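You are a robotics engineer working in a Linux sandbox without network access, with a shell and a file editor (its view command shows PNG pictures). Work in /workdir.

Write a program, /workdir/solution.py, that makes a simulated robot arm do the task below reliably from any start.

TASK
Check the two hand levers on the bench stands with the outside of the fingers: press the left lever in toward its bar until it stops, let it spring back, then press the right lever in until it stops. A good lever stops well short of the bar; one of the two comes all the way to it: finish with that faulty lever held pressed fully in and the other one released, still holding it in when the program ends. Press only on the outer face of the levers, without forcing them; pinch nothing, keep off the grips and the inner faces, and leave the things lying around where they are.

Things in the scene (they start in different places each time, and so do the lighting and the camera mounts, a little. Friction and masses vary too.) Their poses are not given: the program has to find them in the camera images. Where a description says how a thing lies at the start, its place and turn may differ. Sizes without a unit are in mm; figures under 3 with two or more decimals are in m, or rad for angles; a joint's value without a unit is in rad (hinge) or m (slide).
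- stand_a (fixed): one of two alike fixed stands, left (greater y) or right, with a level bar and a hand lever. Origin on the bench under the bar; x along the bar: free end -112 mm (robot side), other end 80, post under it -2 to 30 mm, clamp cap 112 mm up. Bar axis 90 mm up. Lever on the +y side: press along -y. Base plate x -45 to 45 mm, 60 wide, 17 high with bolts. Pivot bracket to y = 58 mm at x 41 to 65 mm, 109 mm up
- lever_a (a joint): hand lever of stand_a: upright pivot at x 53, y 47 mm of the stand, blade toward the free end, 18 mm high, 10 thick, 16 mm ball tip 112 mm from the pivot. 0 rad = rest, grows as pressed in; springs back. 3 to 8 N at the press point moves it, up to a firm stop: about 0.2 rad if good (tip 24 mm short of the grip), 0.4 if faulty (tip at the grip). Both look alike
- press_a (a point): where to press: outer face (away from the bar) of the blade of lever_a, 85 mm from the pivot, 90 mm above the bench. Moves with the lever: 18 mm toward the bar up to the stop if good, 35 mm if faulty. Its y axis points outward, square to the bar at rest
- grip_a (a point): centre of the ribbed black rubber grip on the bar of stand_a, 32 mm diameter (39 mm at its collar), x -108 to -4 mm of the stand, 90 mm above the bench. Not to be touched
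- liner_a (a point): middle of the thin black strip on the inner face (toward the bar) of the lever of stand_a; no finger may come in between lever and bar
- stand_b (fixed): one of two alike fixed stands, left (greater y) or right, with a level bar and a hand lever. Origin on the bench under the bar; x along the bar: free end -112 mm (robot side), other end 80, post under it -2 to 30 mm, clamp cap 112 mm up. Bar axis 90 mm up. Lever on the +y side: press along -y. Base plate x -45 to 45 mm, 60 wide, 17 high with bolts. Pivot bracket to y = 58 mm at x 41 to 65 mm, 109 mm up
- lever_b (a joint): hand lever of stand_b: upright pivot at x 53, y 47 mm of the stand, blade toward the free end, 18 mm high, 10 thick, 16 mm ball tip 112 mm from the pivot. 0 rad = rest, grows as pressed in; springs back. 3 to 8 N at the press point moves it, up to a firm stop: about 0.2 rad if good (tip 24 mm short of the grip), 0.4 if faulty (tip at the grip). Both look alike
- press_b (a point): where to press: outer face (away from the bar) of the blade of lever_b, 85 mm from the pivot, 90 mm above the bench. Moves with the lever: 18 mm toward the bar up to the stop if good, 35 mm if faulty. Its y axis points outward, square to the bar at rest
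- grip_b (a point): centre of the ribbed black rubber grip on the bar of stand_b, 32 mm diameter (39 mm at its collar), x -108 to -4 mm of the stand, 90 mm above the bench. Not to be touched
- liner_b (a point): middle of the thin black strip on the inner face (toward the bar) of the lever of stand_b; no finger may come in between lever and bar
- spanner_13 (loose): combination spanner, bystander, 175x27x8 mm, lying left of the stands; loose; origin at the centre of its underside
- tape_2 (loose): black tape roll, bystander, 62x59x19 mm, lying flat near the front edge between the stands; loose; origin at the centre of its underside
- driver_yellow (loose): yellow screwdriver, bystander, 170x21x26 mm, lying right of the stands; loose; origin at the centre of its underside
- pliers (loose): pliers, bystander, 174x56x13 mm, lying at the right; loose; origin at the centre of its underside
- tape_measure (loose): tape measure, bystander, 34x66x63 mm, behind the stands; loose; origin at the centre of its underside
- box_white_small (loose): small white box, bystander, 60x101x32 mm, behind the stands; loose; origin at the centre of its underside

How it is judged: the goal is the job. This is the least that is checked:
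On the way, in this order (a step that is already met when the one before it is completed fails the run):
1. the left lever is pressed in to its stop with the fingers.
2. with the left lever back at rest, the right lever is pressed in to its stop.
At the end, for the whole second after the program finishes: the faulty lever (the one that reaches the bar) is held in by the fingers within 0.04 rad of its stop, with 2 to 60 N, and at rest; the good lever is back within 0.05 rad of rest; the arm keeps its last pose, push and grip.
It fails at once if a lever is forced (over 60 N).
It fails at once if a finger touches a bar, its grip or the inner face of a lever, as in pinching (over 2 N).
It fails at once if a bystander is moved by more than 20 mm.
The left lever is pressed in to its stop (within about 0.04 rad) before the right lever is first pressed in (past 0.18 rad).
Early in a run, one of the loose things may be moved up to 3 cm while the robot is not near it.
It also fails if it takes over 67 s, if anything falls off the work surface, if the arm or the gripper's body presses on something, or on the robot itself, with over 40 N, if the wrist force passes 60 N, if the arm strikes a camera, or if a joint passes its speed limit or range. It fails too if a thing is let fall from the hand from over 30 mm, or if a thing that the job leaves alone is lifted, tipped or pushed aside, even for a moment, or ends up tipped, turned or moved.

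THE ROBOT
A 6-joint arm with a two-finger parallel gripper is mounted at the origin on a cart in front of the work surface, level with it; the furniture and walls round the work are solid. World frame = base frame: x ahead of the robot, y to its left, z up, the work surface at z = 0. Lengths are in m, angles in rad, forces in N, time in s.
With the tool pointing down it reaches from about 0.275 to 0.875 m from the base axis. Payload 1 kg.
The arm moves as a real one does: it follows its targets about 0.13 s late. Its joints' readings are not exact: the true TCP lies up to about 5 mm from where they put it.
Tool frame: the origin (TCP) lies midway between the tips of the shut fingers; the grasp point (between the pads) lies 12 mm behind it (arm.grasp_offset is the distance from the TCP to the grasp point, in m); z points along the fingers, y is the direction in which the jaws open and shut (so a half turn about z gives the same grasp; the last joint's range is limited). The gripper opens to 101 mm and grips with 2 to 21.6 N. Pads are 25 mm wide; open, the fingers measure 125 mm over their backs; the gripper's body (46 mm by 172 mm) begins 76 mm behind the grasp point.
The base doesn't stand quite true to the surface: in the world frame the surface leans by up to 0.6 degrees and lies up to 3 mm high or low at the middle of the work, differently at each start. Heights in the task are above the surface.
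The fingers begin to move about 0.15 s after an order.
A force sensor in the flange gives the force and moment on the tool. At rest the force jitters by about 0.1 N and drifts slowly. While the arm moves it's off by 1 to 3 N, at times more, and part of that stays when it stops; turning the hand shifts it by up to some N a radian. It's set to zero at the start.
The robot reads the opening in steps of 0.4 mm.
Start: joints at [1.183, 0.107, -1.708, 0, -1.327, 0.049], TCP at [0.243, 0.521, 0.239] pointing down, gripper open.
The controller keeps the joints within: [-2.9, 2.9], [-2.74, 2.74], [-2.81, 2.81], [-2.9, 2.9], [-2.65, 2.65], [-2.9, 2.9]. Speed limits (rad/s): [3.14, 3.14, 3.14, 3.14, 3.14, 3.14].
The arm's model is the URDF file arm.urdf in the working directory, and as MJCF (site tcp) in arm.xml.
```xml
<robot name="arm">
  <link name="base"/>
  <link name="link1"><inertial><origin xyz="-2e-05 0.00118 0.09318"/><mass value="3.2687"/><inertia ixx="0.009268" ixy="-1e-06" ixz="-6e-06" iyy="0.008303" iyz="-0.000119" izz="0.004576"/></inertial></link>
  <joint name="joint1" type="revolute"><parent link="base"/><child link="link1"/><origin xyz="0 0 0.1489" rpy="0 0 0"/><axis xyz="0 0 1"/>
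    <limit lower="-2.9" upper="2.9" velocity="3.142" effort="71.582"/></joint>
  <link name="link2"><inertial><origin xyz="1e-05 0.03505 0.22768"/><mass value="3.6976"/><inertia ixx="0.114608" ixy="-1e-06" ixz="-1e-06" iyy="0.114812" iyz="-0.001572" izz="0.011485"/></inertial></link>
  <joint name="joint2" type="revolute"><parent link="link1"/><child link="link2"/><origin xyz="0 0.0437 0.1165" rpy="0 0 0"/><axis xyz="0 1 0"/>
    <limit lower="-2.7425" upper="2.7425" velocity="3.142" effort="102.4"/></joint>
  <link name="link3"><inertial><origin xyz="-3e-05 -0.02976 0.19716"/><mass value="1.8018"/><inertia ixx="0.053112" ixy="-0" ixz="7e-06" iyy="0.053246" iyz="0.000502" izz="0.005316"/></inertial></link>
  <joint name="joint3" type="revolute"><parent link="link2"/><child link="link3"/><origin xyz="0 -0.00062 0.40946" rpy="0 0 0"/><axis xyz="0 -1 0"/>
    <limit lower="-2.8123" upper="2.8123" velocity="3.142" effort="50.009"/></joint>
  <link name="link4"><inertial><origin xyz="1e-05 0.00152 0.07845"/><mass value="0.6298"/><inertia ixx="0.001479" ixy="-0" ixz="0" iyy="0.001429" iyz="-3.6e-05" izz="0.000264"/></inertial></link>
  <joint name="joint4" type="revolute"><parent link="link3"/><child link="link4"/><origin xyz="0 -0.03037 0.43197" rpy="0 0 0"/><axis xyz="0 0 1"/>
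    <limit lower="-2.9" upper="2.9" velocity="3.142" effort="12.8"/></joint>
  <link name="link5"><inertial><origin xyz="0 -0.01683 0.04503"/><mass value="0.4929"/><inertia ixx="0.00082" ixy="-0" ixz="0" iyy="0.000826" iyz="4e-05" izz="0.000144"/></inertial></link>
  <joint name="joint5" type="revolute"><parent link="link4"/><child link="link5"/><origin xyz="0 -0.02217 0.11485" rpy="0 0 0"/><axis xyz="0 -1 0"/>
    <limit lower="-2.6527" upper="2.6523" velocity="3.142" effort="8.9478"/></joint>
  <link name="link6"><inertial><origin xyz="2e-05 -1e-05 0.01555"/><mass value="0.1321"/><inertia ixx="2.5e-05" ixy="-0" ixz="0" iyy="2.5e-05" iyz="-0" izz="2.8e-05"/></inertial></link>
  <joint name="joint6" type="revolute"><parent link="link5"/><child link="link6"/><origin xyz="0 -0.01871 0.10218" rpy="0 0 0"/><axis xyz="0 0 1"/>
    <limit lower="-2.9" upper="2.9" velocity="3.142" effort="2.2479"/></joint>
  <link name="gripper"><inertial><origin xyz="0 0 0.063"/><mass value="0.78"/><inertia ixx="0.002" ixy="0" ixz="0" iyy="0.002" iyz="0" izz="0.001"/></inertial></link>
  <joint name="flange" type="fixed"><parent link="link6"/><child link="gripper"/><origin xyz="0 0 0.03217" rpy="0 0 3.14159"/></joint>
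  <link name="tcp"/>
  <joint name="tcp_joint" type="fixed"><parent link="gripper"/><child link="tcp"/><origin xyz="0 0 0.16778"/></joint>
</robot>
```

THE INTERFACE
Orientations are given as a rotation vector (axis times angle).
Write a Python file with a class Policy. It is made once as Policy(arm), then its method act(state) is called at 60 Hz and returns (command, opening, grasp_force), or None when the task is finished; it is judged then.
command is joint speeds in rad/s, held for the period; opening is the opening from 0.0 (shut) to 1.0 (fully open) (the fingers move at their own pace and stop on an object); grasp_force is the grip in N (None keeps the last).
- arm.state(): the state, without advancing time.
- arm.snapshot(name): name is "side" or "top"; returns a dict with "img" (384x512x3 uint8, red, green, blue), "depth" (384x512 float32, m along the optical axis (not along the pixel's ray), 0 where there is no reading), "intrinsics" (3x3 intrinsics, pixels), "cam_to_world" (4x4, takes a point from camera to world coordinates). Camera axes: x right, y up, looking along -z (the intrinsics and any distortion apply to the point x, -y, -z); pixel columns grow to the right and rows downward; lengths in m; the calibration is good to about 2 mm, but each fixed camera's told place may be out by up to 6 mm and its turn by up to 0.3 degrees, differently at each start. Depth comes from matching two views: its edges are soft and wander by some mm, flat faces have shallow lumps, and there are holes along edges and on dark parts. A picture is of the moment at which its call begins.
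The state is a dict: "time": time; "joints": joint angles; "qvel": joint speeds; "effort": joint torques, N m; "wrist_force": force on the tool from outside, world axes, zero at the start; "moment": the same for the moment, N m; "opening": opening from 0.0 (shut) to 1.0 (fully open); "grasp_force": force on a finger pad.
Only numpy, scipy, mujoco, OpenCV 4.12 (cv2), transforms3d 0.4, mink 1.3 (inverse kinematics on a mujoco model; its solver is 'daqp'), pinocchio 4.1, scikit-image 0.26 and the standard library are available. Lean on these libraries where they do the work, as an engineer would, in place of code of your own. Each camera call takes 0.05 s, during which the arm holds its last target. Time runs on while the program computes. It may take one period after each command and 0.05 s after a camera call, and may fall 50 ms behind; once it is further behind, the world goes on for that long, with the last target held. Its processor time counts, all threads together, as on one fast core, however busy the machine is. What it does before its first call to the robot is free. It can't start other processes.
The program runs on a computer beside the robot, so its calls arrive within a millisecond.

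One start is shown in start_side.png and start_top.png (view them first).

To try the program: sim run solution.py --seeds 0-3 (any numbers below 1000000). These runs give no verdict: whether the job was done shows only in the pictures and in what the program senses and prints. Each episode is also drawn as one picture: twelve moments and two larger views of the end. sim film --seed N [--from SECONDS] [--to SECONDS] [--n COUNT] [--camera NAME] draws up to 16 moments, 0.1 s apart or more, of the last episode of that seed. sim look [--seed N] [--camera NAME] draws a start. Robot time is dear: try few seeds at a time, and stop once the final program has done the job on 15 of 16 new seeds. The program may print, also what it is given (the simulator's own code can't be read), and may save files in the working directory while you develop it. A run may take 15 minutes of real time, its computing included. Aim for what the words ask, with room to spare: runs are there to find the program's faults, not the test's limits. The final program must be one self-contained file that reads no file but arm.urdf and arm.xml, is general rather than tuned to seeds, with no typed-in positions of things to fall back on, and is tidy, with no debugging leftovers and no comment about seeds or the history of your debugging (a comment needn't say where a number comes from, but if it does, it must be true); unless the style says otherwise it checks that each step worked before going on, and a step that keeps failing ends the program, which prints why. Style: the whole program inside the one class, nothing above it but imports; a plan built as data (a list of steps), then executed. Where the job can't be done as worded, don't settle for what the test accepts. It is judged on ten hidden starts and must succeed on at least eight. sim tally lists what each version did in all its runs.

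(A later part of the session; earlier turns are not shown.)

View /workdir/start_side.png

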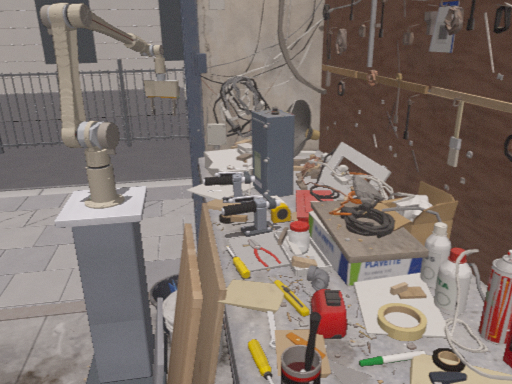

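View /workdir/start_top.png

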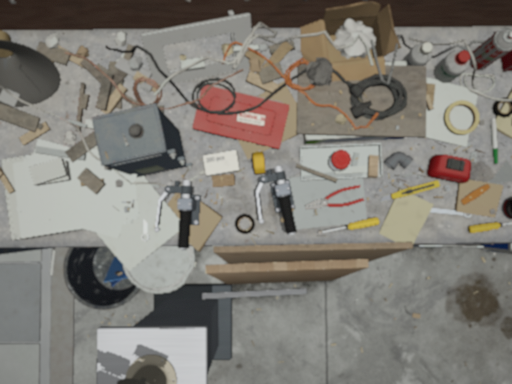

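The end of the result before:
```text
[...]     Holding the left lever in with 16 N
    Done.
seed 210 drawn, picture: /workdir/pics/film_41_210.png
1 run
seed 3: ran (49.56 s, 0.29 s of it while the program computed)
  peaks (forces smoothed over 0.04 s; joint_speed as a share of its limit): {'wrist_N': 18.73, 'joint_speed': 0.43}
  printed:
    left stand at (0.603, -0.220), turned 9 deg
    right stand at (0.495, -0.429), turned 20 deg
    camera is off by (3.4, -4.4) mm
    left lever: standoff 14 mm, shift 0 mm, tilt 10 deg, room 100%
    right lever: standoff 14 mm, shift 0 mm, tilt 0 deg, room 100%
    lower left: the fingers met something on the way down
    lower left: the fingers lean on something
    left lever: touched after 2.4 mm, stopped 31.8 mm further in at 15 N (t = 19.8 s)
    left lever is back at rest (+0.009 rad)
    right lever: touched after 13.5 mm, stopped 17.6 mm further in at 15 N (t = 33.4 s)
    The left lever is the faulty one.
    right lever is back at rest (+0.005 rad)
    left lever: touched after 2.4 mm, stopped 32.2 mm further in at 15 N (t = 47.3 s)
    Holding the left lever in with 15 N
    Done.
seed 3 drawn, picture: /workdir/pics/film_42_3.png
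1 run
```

```bash
cd /workdir; sed -n 1,345p solution.py
```

```text
import itertools

import cv2
import mink
import mujoco
import numpy as np
from scipy import ndimage, optimize
from scipy.spatial.distance import cdist
from scipy.spatial.transform import Rotation


class Policy:
    """Press both hand levers with the back of the shut fingers, then hold the faulty one in.

    The top camera finds the stands, and a look at the hand ties the camera to the arm.
    The wrist force sensor finds where each lever starts to move and where it stops; the
    one with the longer stroke is the faulty one.
    """

    class StepFailed(Exception):
        """A step did not have the effect it should."""

    DT = 1 / 60
    TRIES = 3
    TIME_LIMIT = 65.0
    ARRIVAL_TOLERANCE = 0.008

    # Outline of a stand from above, in its own frame: (from, to, width).
    PIVOT = np.array([0.053, 0.047])
    BLADE = np.array([[0.020, 0.068], [-0.056, 0.075]])
    OUTLINE = [((-0.098, 0.0), (0.066, 0.0), 0.028),
               ((0.012, 0.0), (0.016, 0.0), 0.040),
               ((0.053, 0.0), PIVOT, 0.022),
               (PIVOT, BLADE[0], 0.011),
               (BLADE[0], BLADE[1], 0.011)]
    PRESS_POINT = np.array([-0.026, 0.0775, 0.090])
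    PRESS_RADIUS = 0.085
    PRESS_DIRECTION = np.array([-0.2, -0.98, 0.0])     # chord of the press point's arc
    OUTLINE_HEIGHT = 0.100
    HEIGHT_BAND = (0.072, 0.130)

    # Plan view in which the stands are searched for.
    MAP_CORNER = np.array([0.20, -0.90])
    MAP_SHAPE = (380, 800)
    CELL = 0.002
    MIN_MATCH = 0.55

    # Hand, and where it stands before a press. Choices are listed best first.
    BODY_FRONT = 0.023
    BODY_TOP = -0.168
    FINGER_THICKNESS = 0.008    # near the tip
    FINGER_OVERLAP = 0.014      # how far the tips reach below the middle of the blade
    STANDOFFS = (0.014, 0.011, 0.008, 0.006, 0.004)
    TILTS = np.radians([0, 10, 20, 30])
    SHIFTS = (0.0, 0.008, 0.016)    # from the press point toward the lever's tip
    FINGER_ROOM = 0.012
    BODY_ROOM = 0.030
    HOVER_RISE = 0.085
    GUARDED_RISE = 0.040
    VIEW_RADIUS = 0.33          # with the hand this near the base, the arm hides no lever
    SHOW_RADIUS = 0.45          # where the hand is shown to the camera
    SHOW_HEIGHT = 0.18

    # Pressing.
    PRESS_FORCE = 17.0
    FORCE_TOLERANCE = 2.5
    FORCE_GAIN = 0.0012         # m/s per N of force still missing
    PRESS_SPEED = 0.013
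    TOUCH_FORCE = 2.2
    BUMP_FORCE = 7.0
    STROKE_RANGE = (0.008, 0.046)
    STROKE_CONTRAST = 0.005
    REST_TOLERANCE = 0.05

    def __init__(self, arm):
        self.arm = arm
        model = mujoco.MjModel.from_xml_path("arm.xml")
        self.target = mink.Configuration(model)
        self.actual = mink.Configuration(model)
        self.tcp_task = mink.FrameTask("tcp", "site", position_cost=1.0, orientation_cost=0.3)
        self.limits = [mink.ConfigurationLimit(model, min_distance_from_limits=0.05),
                       mink.VelocityLimit(model, {f"joint{i}": 2.0 for i in range(1, 7)})]
        self.hand_points, self.hand_room = self.hand_model()

        self.plan = [(self.survey,),
                     (self.shut_fingers,),
                     (self.show_hand,),
                     (self.calibrate,),
                     (self.choose_hand_pose, "left"),
                     (self.choose_hand_pose, "right"),
                     (self.move_over, "left"),
                     (self.lower, "left"),
                     (self.press, "left"),
                     (self.release, "left"),
                     (self.draw_back, "left"),
                     (self.check_at_rest, "left"),
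                     (self.move_over, "right"),
                     (self.lower, "right"),
                     (self.press, "right"),
                     (self.choose_ending,)]
        self.endings = {"right": [(self.hold, "right")],
                        "left": [(self.release, "right"),
                                 (self.draw_back, "right"),
                                 (self.check_at_rest, "right"),
                                 (self.move_over, "left"),
                                 (self.lower, "left"),
                                 (self.press, "left"),
                                 (self.hold, "left")]}

        self.levers = {}
        self.obstacles = None
        self.bench_height = 0.0
        self.camera_error = np.zeros(3)
        self.force_zero = np.zeros(3)
        self.opening = 1.0
        self.state = arm.state()
        self.target.update(self.state["joints"])
        self.commands = self.execute()

    # ---------------------------------------------------------------- execution

    def act(self, state):
        self.state = state
        if state["time"] > self.TIME_LIMIT:
            print("Stopped: out of time.")
            return None
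        speeds = next(self.commands, None)
        return None if speeds is None else (speeds, self.opening, 20.0)

    def execute(self):
        """Run the plan. Each step yields joint speeds and raises if it did not work."""
        while self.plan:
            step, *args = self.plan.pop(0)
            name = " ".join([step.__name__, *args])
            for _ in range(self.TRIES):
                try:
                    yield from step(*args)
                    break
                except self.StepFailed as failure:
                    print(f"{name}: {failure}")
            else:
                print(f"Stopped: '{name}' failed {self.TRIES} times.")
                return
        print("Done.")

    # -------------------------------------------------------------------- steps

    def survey(self):
        """Find both stands and all that the hand must keep clear of."""
        yield from self.wait(0.1)
        points, heights = self.look()
        level = points[np.abs(points[:, 2]) < 0.02, 2]
        self.bench_height = np.percentile(level, 30)
        points[:, 2] -= self.bench_height
        in_front = (points[:, 0] > 0.25) & (np.hypot(points[:, 0], points[:, 1]) < 1.0)
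        self.obstacles = points[in_front & (points[:, 2] > 0.05)]

        mask = self.stand_mask(heights)
        stands = sorted(self.find_stands(mask), key=lambda stand: -stand[1])
        for side, stand in zip(("left", "right"), stands):
            self.levers[side] = {"stand": stand, "rest": self.lever_angle(mask, stand)}
            print(f"{side} stand at ({stand[0]:.3f}, {stand[1]:.3f}), "
                  f"turned {np.degrees(stand[2]):.0f} deg")

    def shut_fingers(self):
        self.opening = 0.0
        for _ in range(int(3.0 / self.DT)):
            yield np.zeros(6)
            if self.state["opening"] < 0.02:
                return
        raise self.StepFailed("the fingers did not shut")

    def show_hand(self):
        """Hold the hand in front of the left lever, leaning back so that its body is seen."""
        stand = self.levers["left"]["stand"]
        lever = stand[:2] + self.rotated(self.PRESS_POINT[:2], stand[2])
        goal = np.r_[self.SHOW_RADIUS * lever / np.linalg.norm(lever), self.SHOW_HEIGHT]
        yield from self.cross(goal, Rotation.from_euler("xy", [np.pi, -self.TILTS[-1]]), 1.0)

    def calibrate(self):
        """Compare where the camera sees the gripper's body with where the joints put it."""
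        yield from self.wait(0.1)
        points, _ = self.look()
        self.actual.update(self.state["joints"])
        position, turn = self.tcp(self.actual)
        x, y, z = turn.inv().apply(points - position - [0, 0, self.bench_height]).T
        top = ((np.abs(z - self.BODY_TOP) < 0.015) & (np.abs(x) < 0.05)
               & (np.abs(y) > 0.045) & (np.abs(y) < 0.11))
        front = ((np.abs(z - self.BODY_TOP - 0.035) < 0.018) & (np.abs(y) < 0.06)
                 & (np.abs(x - self.BODY_FRONT) < 0.025))
        if top.sum() < 100 or front.sum() < 100:
            raise self.StepFailed("the gripper's body cannot be seen")
        top_z = np.median(z[top])
        ends = np.percentile(y[top & (np.abs(z - top_z) < 0.004)], [4, 96])
        error = turn.apply([np.median(x[front]) - self.BODY_FRONT, ends.mean(),
                            top_z - self.BODY_TOP]) * [1, 1, 0]
        if not 0.14 < np.ptp(ends) < 0.18 or np.linalg.norm(error) > 0.025:
            raise self.StepFailed("what is seen does not fit the gripper's body")
        self.camera_error = error
        self.obstacles = self.obstacles - error
        print(f"camera is off by ({error[0] * 1000:.1f}, {error[1] * 1000:.1f}) mm")

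    def choose_hand_pose(self, side):
        """Pick the place beside the lever and the backward tilt that leave the hand most room."""
        yield np.zeros(6)
        lever = self.levers[side]
        origin = np.r_[lever["stand"][:2], 0] - self.camera_error
        heading = Rotation.from_euler("z", lever["stand"][2])
        inward = heading.apply(self.PRESS_DIRECTION)
        x, y, z = heading.inv().apply(self.obstacles - origin).T
        own = ((np.abs(x) < 0.125) & (y > -0.035) & (y < self.PRESS_POINT[1] + 0.012)
               & (z < self.HEIGHT_BAND[1]))
        others = self.obstacles[~own]

        best = {"merit": 0.0}
        for shift, standoff, tilt in itertools.product(self.SHIFTS, self.STANDOFFS, self.TILTS):
            ceiling = standoff / self.STANDOFFS[0]
            if ceiling <= best["merit"]:
                continue
            turn = heading * Rotation.from_euler("xy", [np.pi, -tilt])
            touch = origin + heading.apply(self.PRESS_POINT + [-shift, self.FINGER_THICKNESS, 0])
            ready = touch - standoff * inward + turn.apply([0, 0, self.FINGER_OVERLAP])
            room = min(self.room(ready + depth * inward, turn, others)
                       for depth in np.linspace(0, standoff + 0.035, 3))
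            merit = min(room, ceiling) - 15 * shift
            if merit > best["merit"]:
                best = {"merit": merit, "room": room, "ready": ready, "turn": turn,
                        "shift": shift, "standoff": standoff, "tilt": tilt}
        if best.get("room", 0.0) < 0.2:
            raise self.StepFailed("no room for the hand beside the lever")
        lever.update(best, inward=inward)
        print(f"{side} lever: standoff {best['standoff'] * 1000:.0f} mm, shift "
              f"{best['shift'] * 1000:.0f} mm, tilt {np.degrees(best['tilt']):.0f} deg, "
              f"room {best['room']:.0%}")

    def move_over(self, side):
        lever = self.levers[side]
        hover = lever["ready"] + [0, 0, self.HOVER_RISE]
        yield from self.cross(hover, lever["turn"], lever["room"])

    def lower(self, side):
        """Bring the fingers down beside the lever; if they meet anything, shy away from it."""
        lever = self.levers[side]
        above = lever["ready"] + [0, 0, self.GUARDED_RISE]
        yield from self.move(above, lever["turn"])
        yield from self.tare()
        for speeds in self.move(lever["ready"], lever["turn"], speed=0.022):
            if np.linalg.norm(self.force()) > self.BUMP_FORCE:
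                on_lever = self.position()[2] > self.PRESS_POINT[2]
                lever["ready"] = lever["ready"] + (-0.005 if on_lever else 0.003) * lever["inward"]
                yield from self.move(above, lever["turn"])
                raise self.StepFailed("the fingers met something on the way down")
            yield speeds
        yield from self.check_arrival(lever["ready"])
        sideways = (yield from self.wait(0.1)) @ lever["inward"]
        if abs(sideways) > self.TOUCH_FORCE:
            lever["ready"] = lever["ready"] + 0.003 * np.sign(sideways) * lever["inward"]
            raise self.StepFailed("the fingers lean on something")

    def press(self, side):
        """Push the lever to its stop and measure its stroke, as at the press point."""
        lever = self.levers[side]
        yield from self.tare()
        try:
            depths, forces = yield from self.push(lever)
            free = np.flatnonzero(ndimage.uniform_filter1d(forces, 9) < self.TOUCH_FORCE)
            touch = depths[free[-1] if free.size else 0]
            stroke = (depths[-1] - touch) / (1 + lever["shift"] / self.PRESS_RADIUS)
            if not self.STROKE_RANGE[0] < stroke < self.STROKE_RANGE[1]:
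                raise self.StepFailed(f"a stroke of {stroke * 1000:.0f} mm is not a lever's")
            if "stop" in lever and self.distance_from_stop(lever) > 0.003:
                raise self.StepFailed("the lever did not stop where it did before")
        except self.StepFailed:
            yield from self.move(lever["ready"], lever["turn"], speed=0.04)
            raise
        lever.update(stroke=stroke, stop=self.position())
        print(f"{side} lever: touched after {touch * 1000:.1f} mm, stopped {stroke * 1000:.1f} mm "
              f"further in at {forces[-1]:.0f} N (t = {self.state['time']:.1f} s)")

    def release(self, side):
        """Let the lever follow the fingers back out, then lift them clear."""
        lever = self.levers[side]
        hover = lever["ready"] + [0, 0, self.HOVER_RISE]
        yield from self.move(lever["ready"], lever["turn"], speed=0.04)
        yield from self.check_arrival(lever["ready"])
        yield from self.move(hover, lever["turn"])
        yield from self.check_arrival(hover)

    def draw_back(self, side):
        """Bring the hand toward the base, out of the camera's view of the levers."""
        lever = self.levers[side]
        x, y, z = lever["ready"]
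        scale = self.VIEW_RADIUS / np.hypot(x, y)
        upright = Rotation.from_euler("xz", [np.pi, lever["stand"][2]])
        yield from self.cross(np.array([scale * x, scale * y, z + self.HOVER_RISE]), upright,
                              lever["room"])

    def check_at_rest(self, side):
        """See with the camera that the lever has sprung back."""
        lever = self.levers[side]
        yield from self.wait(0.1)
        _, heights = self.look()
        angle = self.lever_angle(self.stand_mask(heights), lever["stand"]) - lever["rest"]
        if abs(angle) > self.REST_TOLERANCE:
            raise self.StepFailed(f"the lever is still {angle:.2f} rad in")
        print(f"{side} lever is back at rest ({angle:+.3f} rad)")

    def choose_ending(self):
        """Extend the plan so that it ends on the lever with the longer stroke."""
        yield from self.wait(0.1)
        excess = self.levers["left"]["stroke"] - self.levers["right"]["stroke"]
        if abs(excess) < self.STROKE_CONTRAST:
            raise self.StepFailed("the two strokes are too alike to tell which lever is faulty")
        faulty = "left" if excess > 0 else "right"
        print(f"The {faulty} lever is the faulty one.")
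        self.plan += self.endings[faulty]

    def hold(self, side):
        """Check that the lever stays on its stop with the arm standing still."""
        lever = self.levers[side]
        force = (yield from self.wait(1.0)) @ -lever["inward"]
        if force < 0.7 * self.PRESS_FORCE or self.distance_from_stop(lever) > 0.0015:
            yield from self.push(lever)
            raise self.StepFailed(f"the hold slackened to {force:.0f} N")
        print(f"Holding the {side} lever in with {force:.0f} N")

    # ------------------------------------------------------------ motion, force

    @staticmethod
    def tcp(configuration):
        pose = configuration.get_transform_frame_to_world("tcp", "site")
        return pose.translation().copy(), Rotation.from_matrix(pose.rotation().as_matrix())

    @staticmethod
    def blend(start, start_turn, end, end_turn, share):
        swing = (end_turn * start_turn.inv()).as_rotvec()
        return start + share * (end - start), Rotation.from_rotvec(share * swing) * start_turn

    def position(self):
        self.actual.update(self.state["joints"])
        return self.tcp(self.actual)[0]

    def depth(self, lever):
        return (self.position() - lever["ready"]) @ lever["inward"]
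```

```bash
cd /workdir; sed -i 's/- 15 \* shift/- self.SHIFT_COST * shift/; s|^    FINGER_ROOM = 0.012|    SHIFT_COST = 15.0           # share of room that a shift must gain, per metre\n&|' solution.py; md5sum solution.py; sim run solution.py --seeds 300-307 | tee dev/r1.txt | grep -v drawn
```

```text
55e9a56cad93e33cee482014e921d7a9  solution.py
seed 300: ran (46.97 s, 0.22 s of it while the program computed)
  peaks (forces smoothed over 0.04 s; joint_speed as a share of its limit): {'wrist_N': 16.32, 'joint_speed': 0.47}
  printed:
    left stand at (0.523, -0.254), turned 7 deg
    right stand at (0.468, -0.490), turned -16 deg
    camera is off by (0.9, -0.3) mm
    left lever: standoff 14 mm, shift 0 mm, tilt 0 deg, room 100%
    right lever: standoff 14 mm, shift 0 mm, tilt 0 deg, room 100%
    left lever: touched after 14.1 mm, stopped 31.4 mm further in at 15 N (t = 15.9 s)
    left lever is back at rest (+0.006 rad)
    right lever: touched after 15.5 mm, stopped 17.9 mm further in at 15 N (t = 30.0 s)
    The left lever is the faulty one.
    right lever is back at rest (+0.003 rad)
    left lever: touched after 14.2 mm, stopped 31.6 mm further in at 15 N (t = 44.7 s)
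    Holding the left lever in with 15 N
    Done.
seed 301: ran (46.62 s, 0.62 s of it while the program computed)
  peaks (forces smoothed over 0.04 s; joint_speed as a share of its limit): {'wrist_N': 18.18, 'joint_speed': 0.43}
  printed:
    left stand at (0.591, -0.233), turned -10 deg
    right stand at (0.474, -0.439), turned 12 deg
    camera is off by (0.2, -6.7) mm
    left lever: standoff 14 mm, shift 16 mm, tilt 30 deg, room 100%
    right lever: standoff 14 mm, shift 0 mm, tilt 0 deg, room 100%
    left lever: touched after 11.3 mm, stopped 31.7 mm further in at 15 N (t = 15.8 s)
    left lever is back at rest (-0.008 rad)
    right lever: touched after 13.0 mm, stopped 18.0 mm further in at 15 N (t = 29.7 s)
    The left lever is the faulty one.
    right lever is back at rest (-0.003 rad)
    left lever: touched after 11.4 mm, stopped 31.9 mm further in at 15 N (t = 44.3 s)
    Holding the left lever in with 16 N
    Done.
seed 302: ran (46.19 s, 0.23 s of it while the program computed)
  peaks (forces smoothed over 0.04 s; joint_speed as a share of its limit): {'wrist_N': 15.7, 'joint_speed': 0.41}
  printed:
    left stand at (0.475, -0.170), turned 1 deg
    right stand at (0.481, -0.452), turned -23 deg
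    camera is off by (10.5, -3.2) mm
    left lever: standoff 14 mm, shift 0 mm, tilt 0 deg, room 100%
    right lever: standoff 14 mm, shift 0 mm, tilt 0 deg, room 100%
    left lever: touched after 13.8 mm, stopped 32.0 mm further in at 15 N (t = 15.6 s)
    left lever is back at rest (-0.019 rad)
    right lever: touched after 16.3 mm, stopped 18.0 mm further in at 15 N (t = 29.5 s)
    The left lever is the faulty one.
    right lever is back at rest (+0.005 rad)
    left lever: touched after 13.7 mm, stopped 32.1 mm further in at 15 N (t = 43.9 s)
    Holding the left lever in with 16 N
    Done.
seed 303: ran (45.55 s, 0.2 s of it while the program computed)
  peaks (forces smoothed over 0.04 s; joint_speed as a share of its limit): {'wrist_N': 18.52, 'joint_speed': 0.45}
  printed:
    left stand at (0.518, -0.202), turned 25 deg
    right stand at (0.518, -0.424), turned 14 deg
    camera is off by (10.0, 1.3) mm
    left lever: standoff 14 mm, shift 0 mm, tilt 0 deg, room 100%
    right lever: standoff 14 mm, shift 0 mm, tilt 0 deg, room 100%
    left lever: touched after 11.9 mm, stopped 31.1 mm further in at 15 N (t = 15.7 s)
    left lever is back at rest (-0.002 rad)
    right lever: touched after 13.3 mm, stopped 17.8 mm further in at 15 N (t = 29.1 s)
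    The left lever is the faulty one.
    right lever is back at rest (-0.007 rad)
    left lever: touched after 11.9 mm, stopped 31.3 mm further in at 15 N (t = 43.2 s)
    Holding the left lever in with 15 N
    Done.
seed 304: ran (31.46 s, 0.24 s of it while the program computed)
  peaks (forces smoothed over 0.04 s; joint_speed as a share of its limit): {'wrist_N': 15.83, 'joint_speed': 0.36}
  printed:
    left stand at (0.489, -0.106), turned -2 deg
    right stand at (0.471, -0.400), turned -16 deg
    camera is off by (0.3, 5.3) mm
    left lever: standoff 14 mm, shift 0 mm, tilt 0 deg, room 100%
    right lever: standoff 14 mm, shift 0 mm, tilt 0 deg, room 100%
    left lever: touched after 16.7 mm, stopped 18.1 mm further in at 15 N (t = 14.5 s)
    left lever is back at rest (+0.000 rad)
    right lever: touched after 15.7 mm, stopped 31.1 mm further in at 15 N (t = 29.1 s)
    The right lever is the faulty one.
    Holding the right lever in with 15 N
    Done.
seed 305: ran (46.2 s, 0.27 s of it while the program computed)
  peaks (forces smoothed over 0.04 s; joint_speed as a share of its limit): {'wrist_N': 16.78, 'joint_speed': 0.36}
  printed:
    left stand at (0.501, -0.110), turned 4 deg
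    right stand at (0.470, -0.425), turned -9 deg
    camera is off by (3.9, 6.1) mm
    left lever: standoff 14 mm, shift 0 mm, tilt 0 deg, room 100%
    right lever: standoff 14 mm, shift 0 mm, tilt 0 deg, room 100%
    left lever: touched after 15.4 mm, stopped 31.3 mm further in at 15 N (t = 15.4 s)
    left lever is back at rest (-0.004 rad)
    right lever: touched after 15.7 mm, stopped 18.1 mm further in at 15 N (t = 29.3 s)
    The left lever is the faulty one.
    right lever is back at rest (-0.004 rad)
    left lever: touched after 15.5 mm, stopped 31.3 mm further in at 15 N (t = 43.9 s)
    Holding the left lever in with 16 N
    Done.
seed 306: ran (46.38 s, 0.24 s of it while the program computed)
  peaks (forces smoothed over 0.04 s; joint_speed as a share of its limit): {'wrist_N': 17.51, 'joint_speed': 0.44}
  printed:
    left stand at (0.536, -0.208), turned -12 deg
    right stand at (0.479, -0.420), turned 2 deg
    camera is off by (4.7, 1.9) mm
    left lever: standoff 14 mm, shift 0 mm, tilt 0 deg, room 100%
    right lever: standoff 14 mm, shift 0 mm, tilt 0 deg, room 100%
    left lever: touched after 16.0 mm, stopped 31.3 mm further in at 15 N (t = 15.5 s)
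    left lever is back at rest (+0.017 rad)
    right lever: touched after 15.3 mm, stopped 17.0 mm further in at 15 N (t = 29.3 s)
    The left lever is the faulty one.
    right lever is back at rest (+0.001 rad)
    left lever: touched after 15.9 mm, stopped 31.7 mm further in at 15 N (t = 44.1 s)
    Holding the left lever in with 15 N
    Done.
seed 307: ran (30.65 s, 0.18 s of it while the program computed)
  peaks (forces smoothed over 0.04 s; joint_speed as a share of its limit): {'wrist_N': 18.12, 'joint_speed': 0.44}
  printed:
    left stand at (0.470, -0.186), turned 15 deg
    right stand at (0.514, -0.390), turned 22 deg
    camera is off by (5.0, 8.1) mm
    left lever: standoff 14 mm, shift 0 mm, tilt 0 deg, room 100%
    right lever: standoff 14 mm, shift 0 mm, tilt 0 deg, room 100%
    left lever: touched after 12.6 mm, stopped 17.0 mm further in at 15 N (t = 14.3 s)
    left lever is back at rest (+0.001 rad)
    right lever: touched after 13.4 mm, stopped 30.7 mm further in at 15 N (t = 28.2 s)
    The right lever is the faulty one.
    Holding the right lever in with 15 N
    Done.
8 run
```

```bash
cd /workdir; sim run solution.py --seeds 308-315 | tee dev/r2.txt | grep -vE 'drawn|printed|back at rest'; grep -h 'back at rest' dev/r[12].txt | grep -oE '[-+]0\.[0-9]+' | sort -g | sed -n '1p;$p'; sim tally; cp $(grep -oE '/workdir/pics/film_[0-9]+_301.png' dev/r1.txt) dev/a.png; md5sum solution.py
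```

View /workdir/dev/a.png

```text
seed 308: ran (45.48 s, 0.2 s of it while the program computed)
  peaks (forces smoothed over 0.04 s; joint_speed as a share of its limit): {'wrist_N': 17.15, 'joint_speed': 0.45}
    left stand at (0.542, -0.220), turned 18 deg
    right stand at (0.467, -0.423), turned -8 deg
    camera is off by (0.7, 1.8) mm
    left lever: standoff 14 mm, shift 0 mm, tilt 0 deg, room 100%
    right lever: standoff 14 mm, shift 0 mm, tilt 0 deg, room 100%
    left lever: touched after 11.0 mm, stopped 32.6 mm further in at 15 N (t = 15.3 s)
    right lever: touched after 13.6 mm, stopped 17.6 mm further in at 15 N (t = 28.9 s)
    The left lever is the faulty one.
    left lever: touched after 11.1 mm, stopped 32.8 mm further in at 15 N (t = 43.2 s)
    Holding the left lever in with 15 N
    Done.
seed 309: ran (30.45 s, 0.18 s of it while the program computed)
  peaks (forces smoothed over 0.04 s; joint_speed as a share of its limit): {'wrist_N': 16.84, 'joint_speed': 0.39}
    left stand at (0.514, -0.139), turned 13 deg
    right stand at (0.538, -0.375), turned 2 deg
    camera is off by (13.0, -3.1) mm
    left lever: standoff 14 mm, shift 0 mm, tilt 0 deg, room 100%
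    right lever: standoff 14 mm, shift 0 mm, tilt 0 deg, room 100%
    left lever: touched after 13.1 mm, stopped 17.7 mm further in at 15 N (t = 13.8 s)
    right lever: touched after 13.2 mm, stopped 31.5 mm further in at 15 N (t = 28.1 s)
    The right lever is the faulty one.
    Holding the right lever in with 15 N
    Done.
seed 310: ran (30.62 s, 0.47 s of it while the program computed)
  peaks (forces smoothed over 0.04 s; joint_speed as a share of its limit): {'wrist_N': 17.45, 'joint_speed': 0.34}
    left stand at (0.479, -0.069), turned 8 deg
    right stand at (0.505, -0.342), turned 13 deg
    camera is off by (4.2, 2.8) mm
    left lever: standoff 14 mm, shift 0 mm, tilt 0 deg, room 96%
    right lever: standoff 14 mm, shift 0 mm, tilt 0 deg, room 100%
    left lever: touched after 12.6 mm, stopped 17.5 mm further in at 15 N (t = 14.2 s)
    right lever: touched after 13.2 mm, stopped 31.3 mm further in at 15 N (t = 28.2 s)
    The right lever is the faulty one.
    Holding the right lever in with 15 N
    Done.
seed 311: ran (30.76 s, 0.19 s of it while the program computed)
  peaks (forces smoothed over 0.04 s; joint_speed as a share of its limit): {'wrist_N': 17.38, 'joint_speed': 0.41}
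    left stand at (0.537, -0.173), turned 14 deg
    right stand at (0.522, -0.353), turned 11 deg
    camera is off by (9.3, 2.7) mm
    left lever: standoff 14 mm, shift 0 mm, tilt 0 deg, room 100%
    right lever: standoff 14 mm, shift 0 mm, tilt 0 deg, room 100%
    left lever: touched after 15.2 mm, stopped 16.9 mm further in at 15 N (t = 14.1 s)
    right lever: touched after 15.0 mm, stopped 31.2 mm further in at 15 N (t = 28.4 s)
    The right lever is the faulty one.
    Holding the right lever in with 15 N
    Done.
seed 312: ran (31.37 s, 0.28 s of it while the program computed)
  peaks (forces smoothed over 0.04 s; joint_speed as a share of its limit): {'wrist_N': 17.01, 'joint_speed': 0.63}
    left stand at (0.480, -0.208), turned -35 deg
    right stand at (0.530, -0.387), turned -10 deg
    camera is off by (-1.6, -2.0) mm
    left lever: standoff 14 mm, shift 0 mm, tilt 20 deg, room 100%
    right lever: standoff 14 mm, shift 0 mm, tilt 0 deg, room 100%
    left lever: touched after 12.9 mm, stopped 18.0 mm further in at 15 N (t = 14.3 s)
    right lever: touched after 13.3 mm, stopped 31.8 mm further in at 15 N (t = 29.0 s)
    The right lever is the faulty one.
    Holding the right lever in with 15 N
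    Done.
seed 313: ran (31.13 s, 0.2 s of it while the program computed)
  peaks (forces smoothed over 0.04 s; joint_speed as a share of its limit): {'wrist_N': 17.84, 'joint_speed': 0.45}
    left stand at (0.506, -0.218), turned 7 deg
    right stand at (0.515, -0.407), turned 12 deg
    camera is off by (4.5, 9.2) mm
    left lever: standoff 14 mm, shift 0 mm, tilt 0 deg, room 100%
    right lever: standoff 14 mm, shift 0 mm, tilt 0 deg, room 100%
    left lever: touched after 12.9 mm, stopped 17.4 mm further in at 15 N (t = 14.6 s)
    right lever: touched after 11.8 mm, stopped 31.3 mm further in at 15 N (t = 28.7 s)
    The right lever is the faulty one.
    Holding the right lever in with 15 N
    Done.
seed 314: ran (44.23 s, 0.62 s of it while the program computed)
  peaks (forces smoothed over 0.04 s; joint_speed as a share of its limit): {'wrist_N': 17.11, 'joint_speed': 0.35}
    left stand at (0.490, -0.087), turned -0 deg
    right stand at (0.498, -0.420), turned 2 deg
    camera is off by (1.2, 0.6) mm
    left lever: standoff 11 mm, shift 0 mm, tilt 20 deg, room 58%
    right lever: standoff 14 mm, shift 0 mm, tilt 0 deg, room 100%
    left lever: touched after 8.8 mm, stopped 30.9 mm further in at 16 N (t = 14.7 s)
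    right lever: touched after 14.1 mm, stopped 17.8 mm further in at 15 N (t = 28.2 s)
    The left lever is the faulty one.
    left lever: touched after 8.8 mm, stopped 31.0 mm further in at 16 N (t = 41.9 s)
    Holding the left lever in with 16 N
    Done.
seed 315: ran (31.11 s, 0.23 s of it while the program computed)
  peaks (forces smoothed over 0.04 s; joint_speed as a share of its limit): {'wrist_N': 17.07, 'joint_speed': 0.44}
    left stand at (0.513, -0.222), turned -5 deg
    right stand at (0.502, -0.407), turned 4 deg
    camera is off by (-1.1, -3.3) mm
    left lever: standoff 14 mm, shift 0 mm, tilt 0 deg, room 100%
    right lever: standoff 14 mm, shift 0 mm, tilt 0 deg, room 100%
    left lever: touched after 14.3 mm, stopped 17.5 mm further in at 15 N (t = 14.2 s)
    right lever: touched after 14.7 mm, stopped 31.5 mm further in at 15 N (t = 28.7 s)
    The right lever is the faulty one.
    Holding the right lever in with 15 N
    Done.
8 run
-0.022
+0.017
versions 1-1: 6 runs
version 2, dev/traced.py: 2 runs, on seeds 0-1; peak wrist force 20 N, highest fall 0 mm, largest shift of a thing to be left alone 0 mm
version 3, dev/traced.py: 4 runs, on seeds 2-5; peak wrist force 18 N, highest fall 0 mm, largest shift of a thing to be left alone 0 mm
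version 4, solution.py: 6 runs, on seeds 100-105; peak wrist force 18 N, highest fall 0 mm, largest shift of a thing to be left alone 0 mm
version 5, dev/sag.py: 1 runs, on seeds 105; peak wrist force 1 N, highest fall 0 mm, largest shift of a thing to be left alone 0 mm
version 6, solution.py: 12 runs, on seeds 105,200-210; peak wrist force 18 N, highest fall 0 mm, largest shift of a thing to be left alone 0 mm
version 7, dev/cap1.py: 1 runs, on seeds 208; peak wrist force 0 N, highest fall 0 mm, largest shift of a thing to be left alone 0 mm
version 8, dev/cap1.py: 1 runs, on seeds 210; peak wrist force 0 N, highest fall 0 mm, largest shift of a thing to be left alone 0 mm
version 9, dev/cap1.py: 1 runs, on seeds 100; peak wrist force 0 N, highest fall 0 mm, largest shift of a thing to be left alone 0 mm
version 10, dev/eye.py: 5 runs, on seeds 103,200,203,208,210; peak wrist force 1 N, highest fall 0 mm, largest shift of a thing to be left alone 0 mm
version 11, solution.py: 2 runs, on seeds 208,210; peak wrist force 19 N, highest fall 0 mm, largest shift of a thing to be left alone 0 mm
version 12, dev/inject.py: 1 runs, on seeds 3; peak wrist force 19 N, highest fall 0 mm, largest shift of a thing to be left alone 0 mm
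version 13, solution.py as it stands: 16 runs, on seeds 300-315; peak wrist force 18 N, highest fall 0 mm, largest shift of a thing to be left alone 0 mm
55e9a56cad93e33cee482014e921d7a9  solution.py
```

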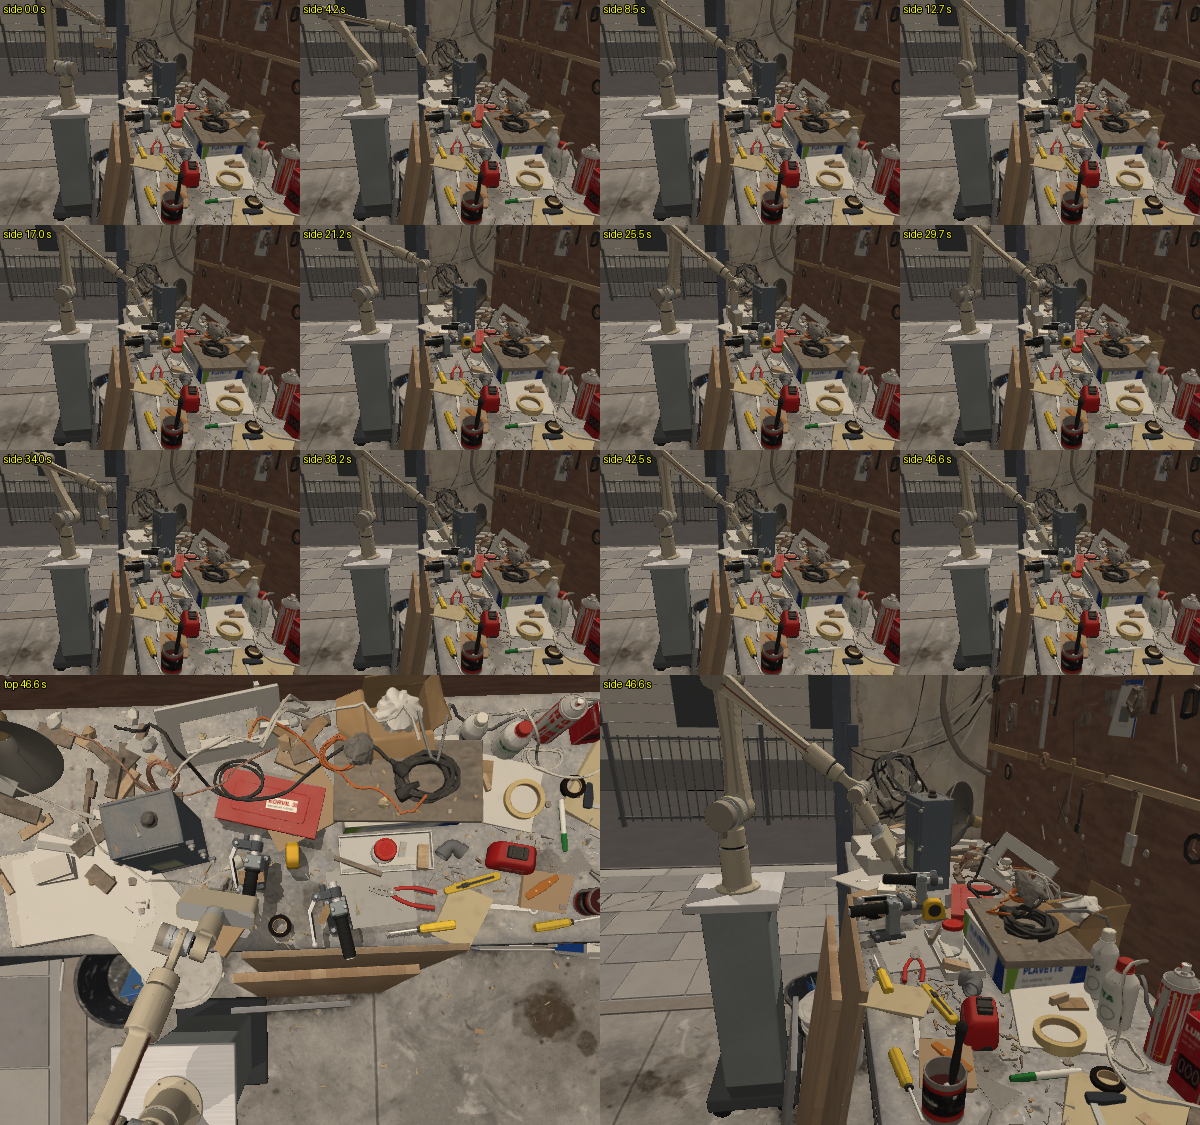

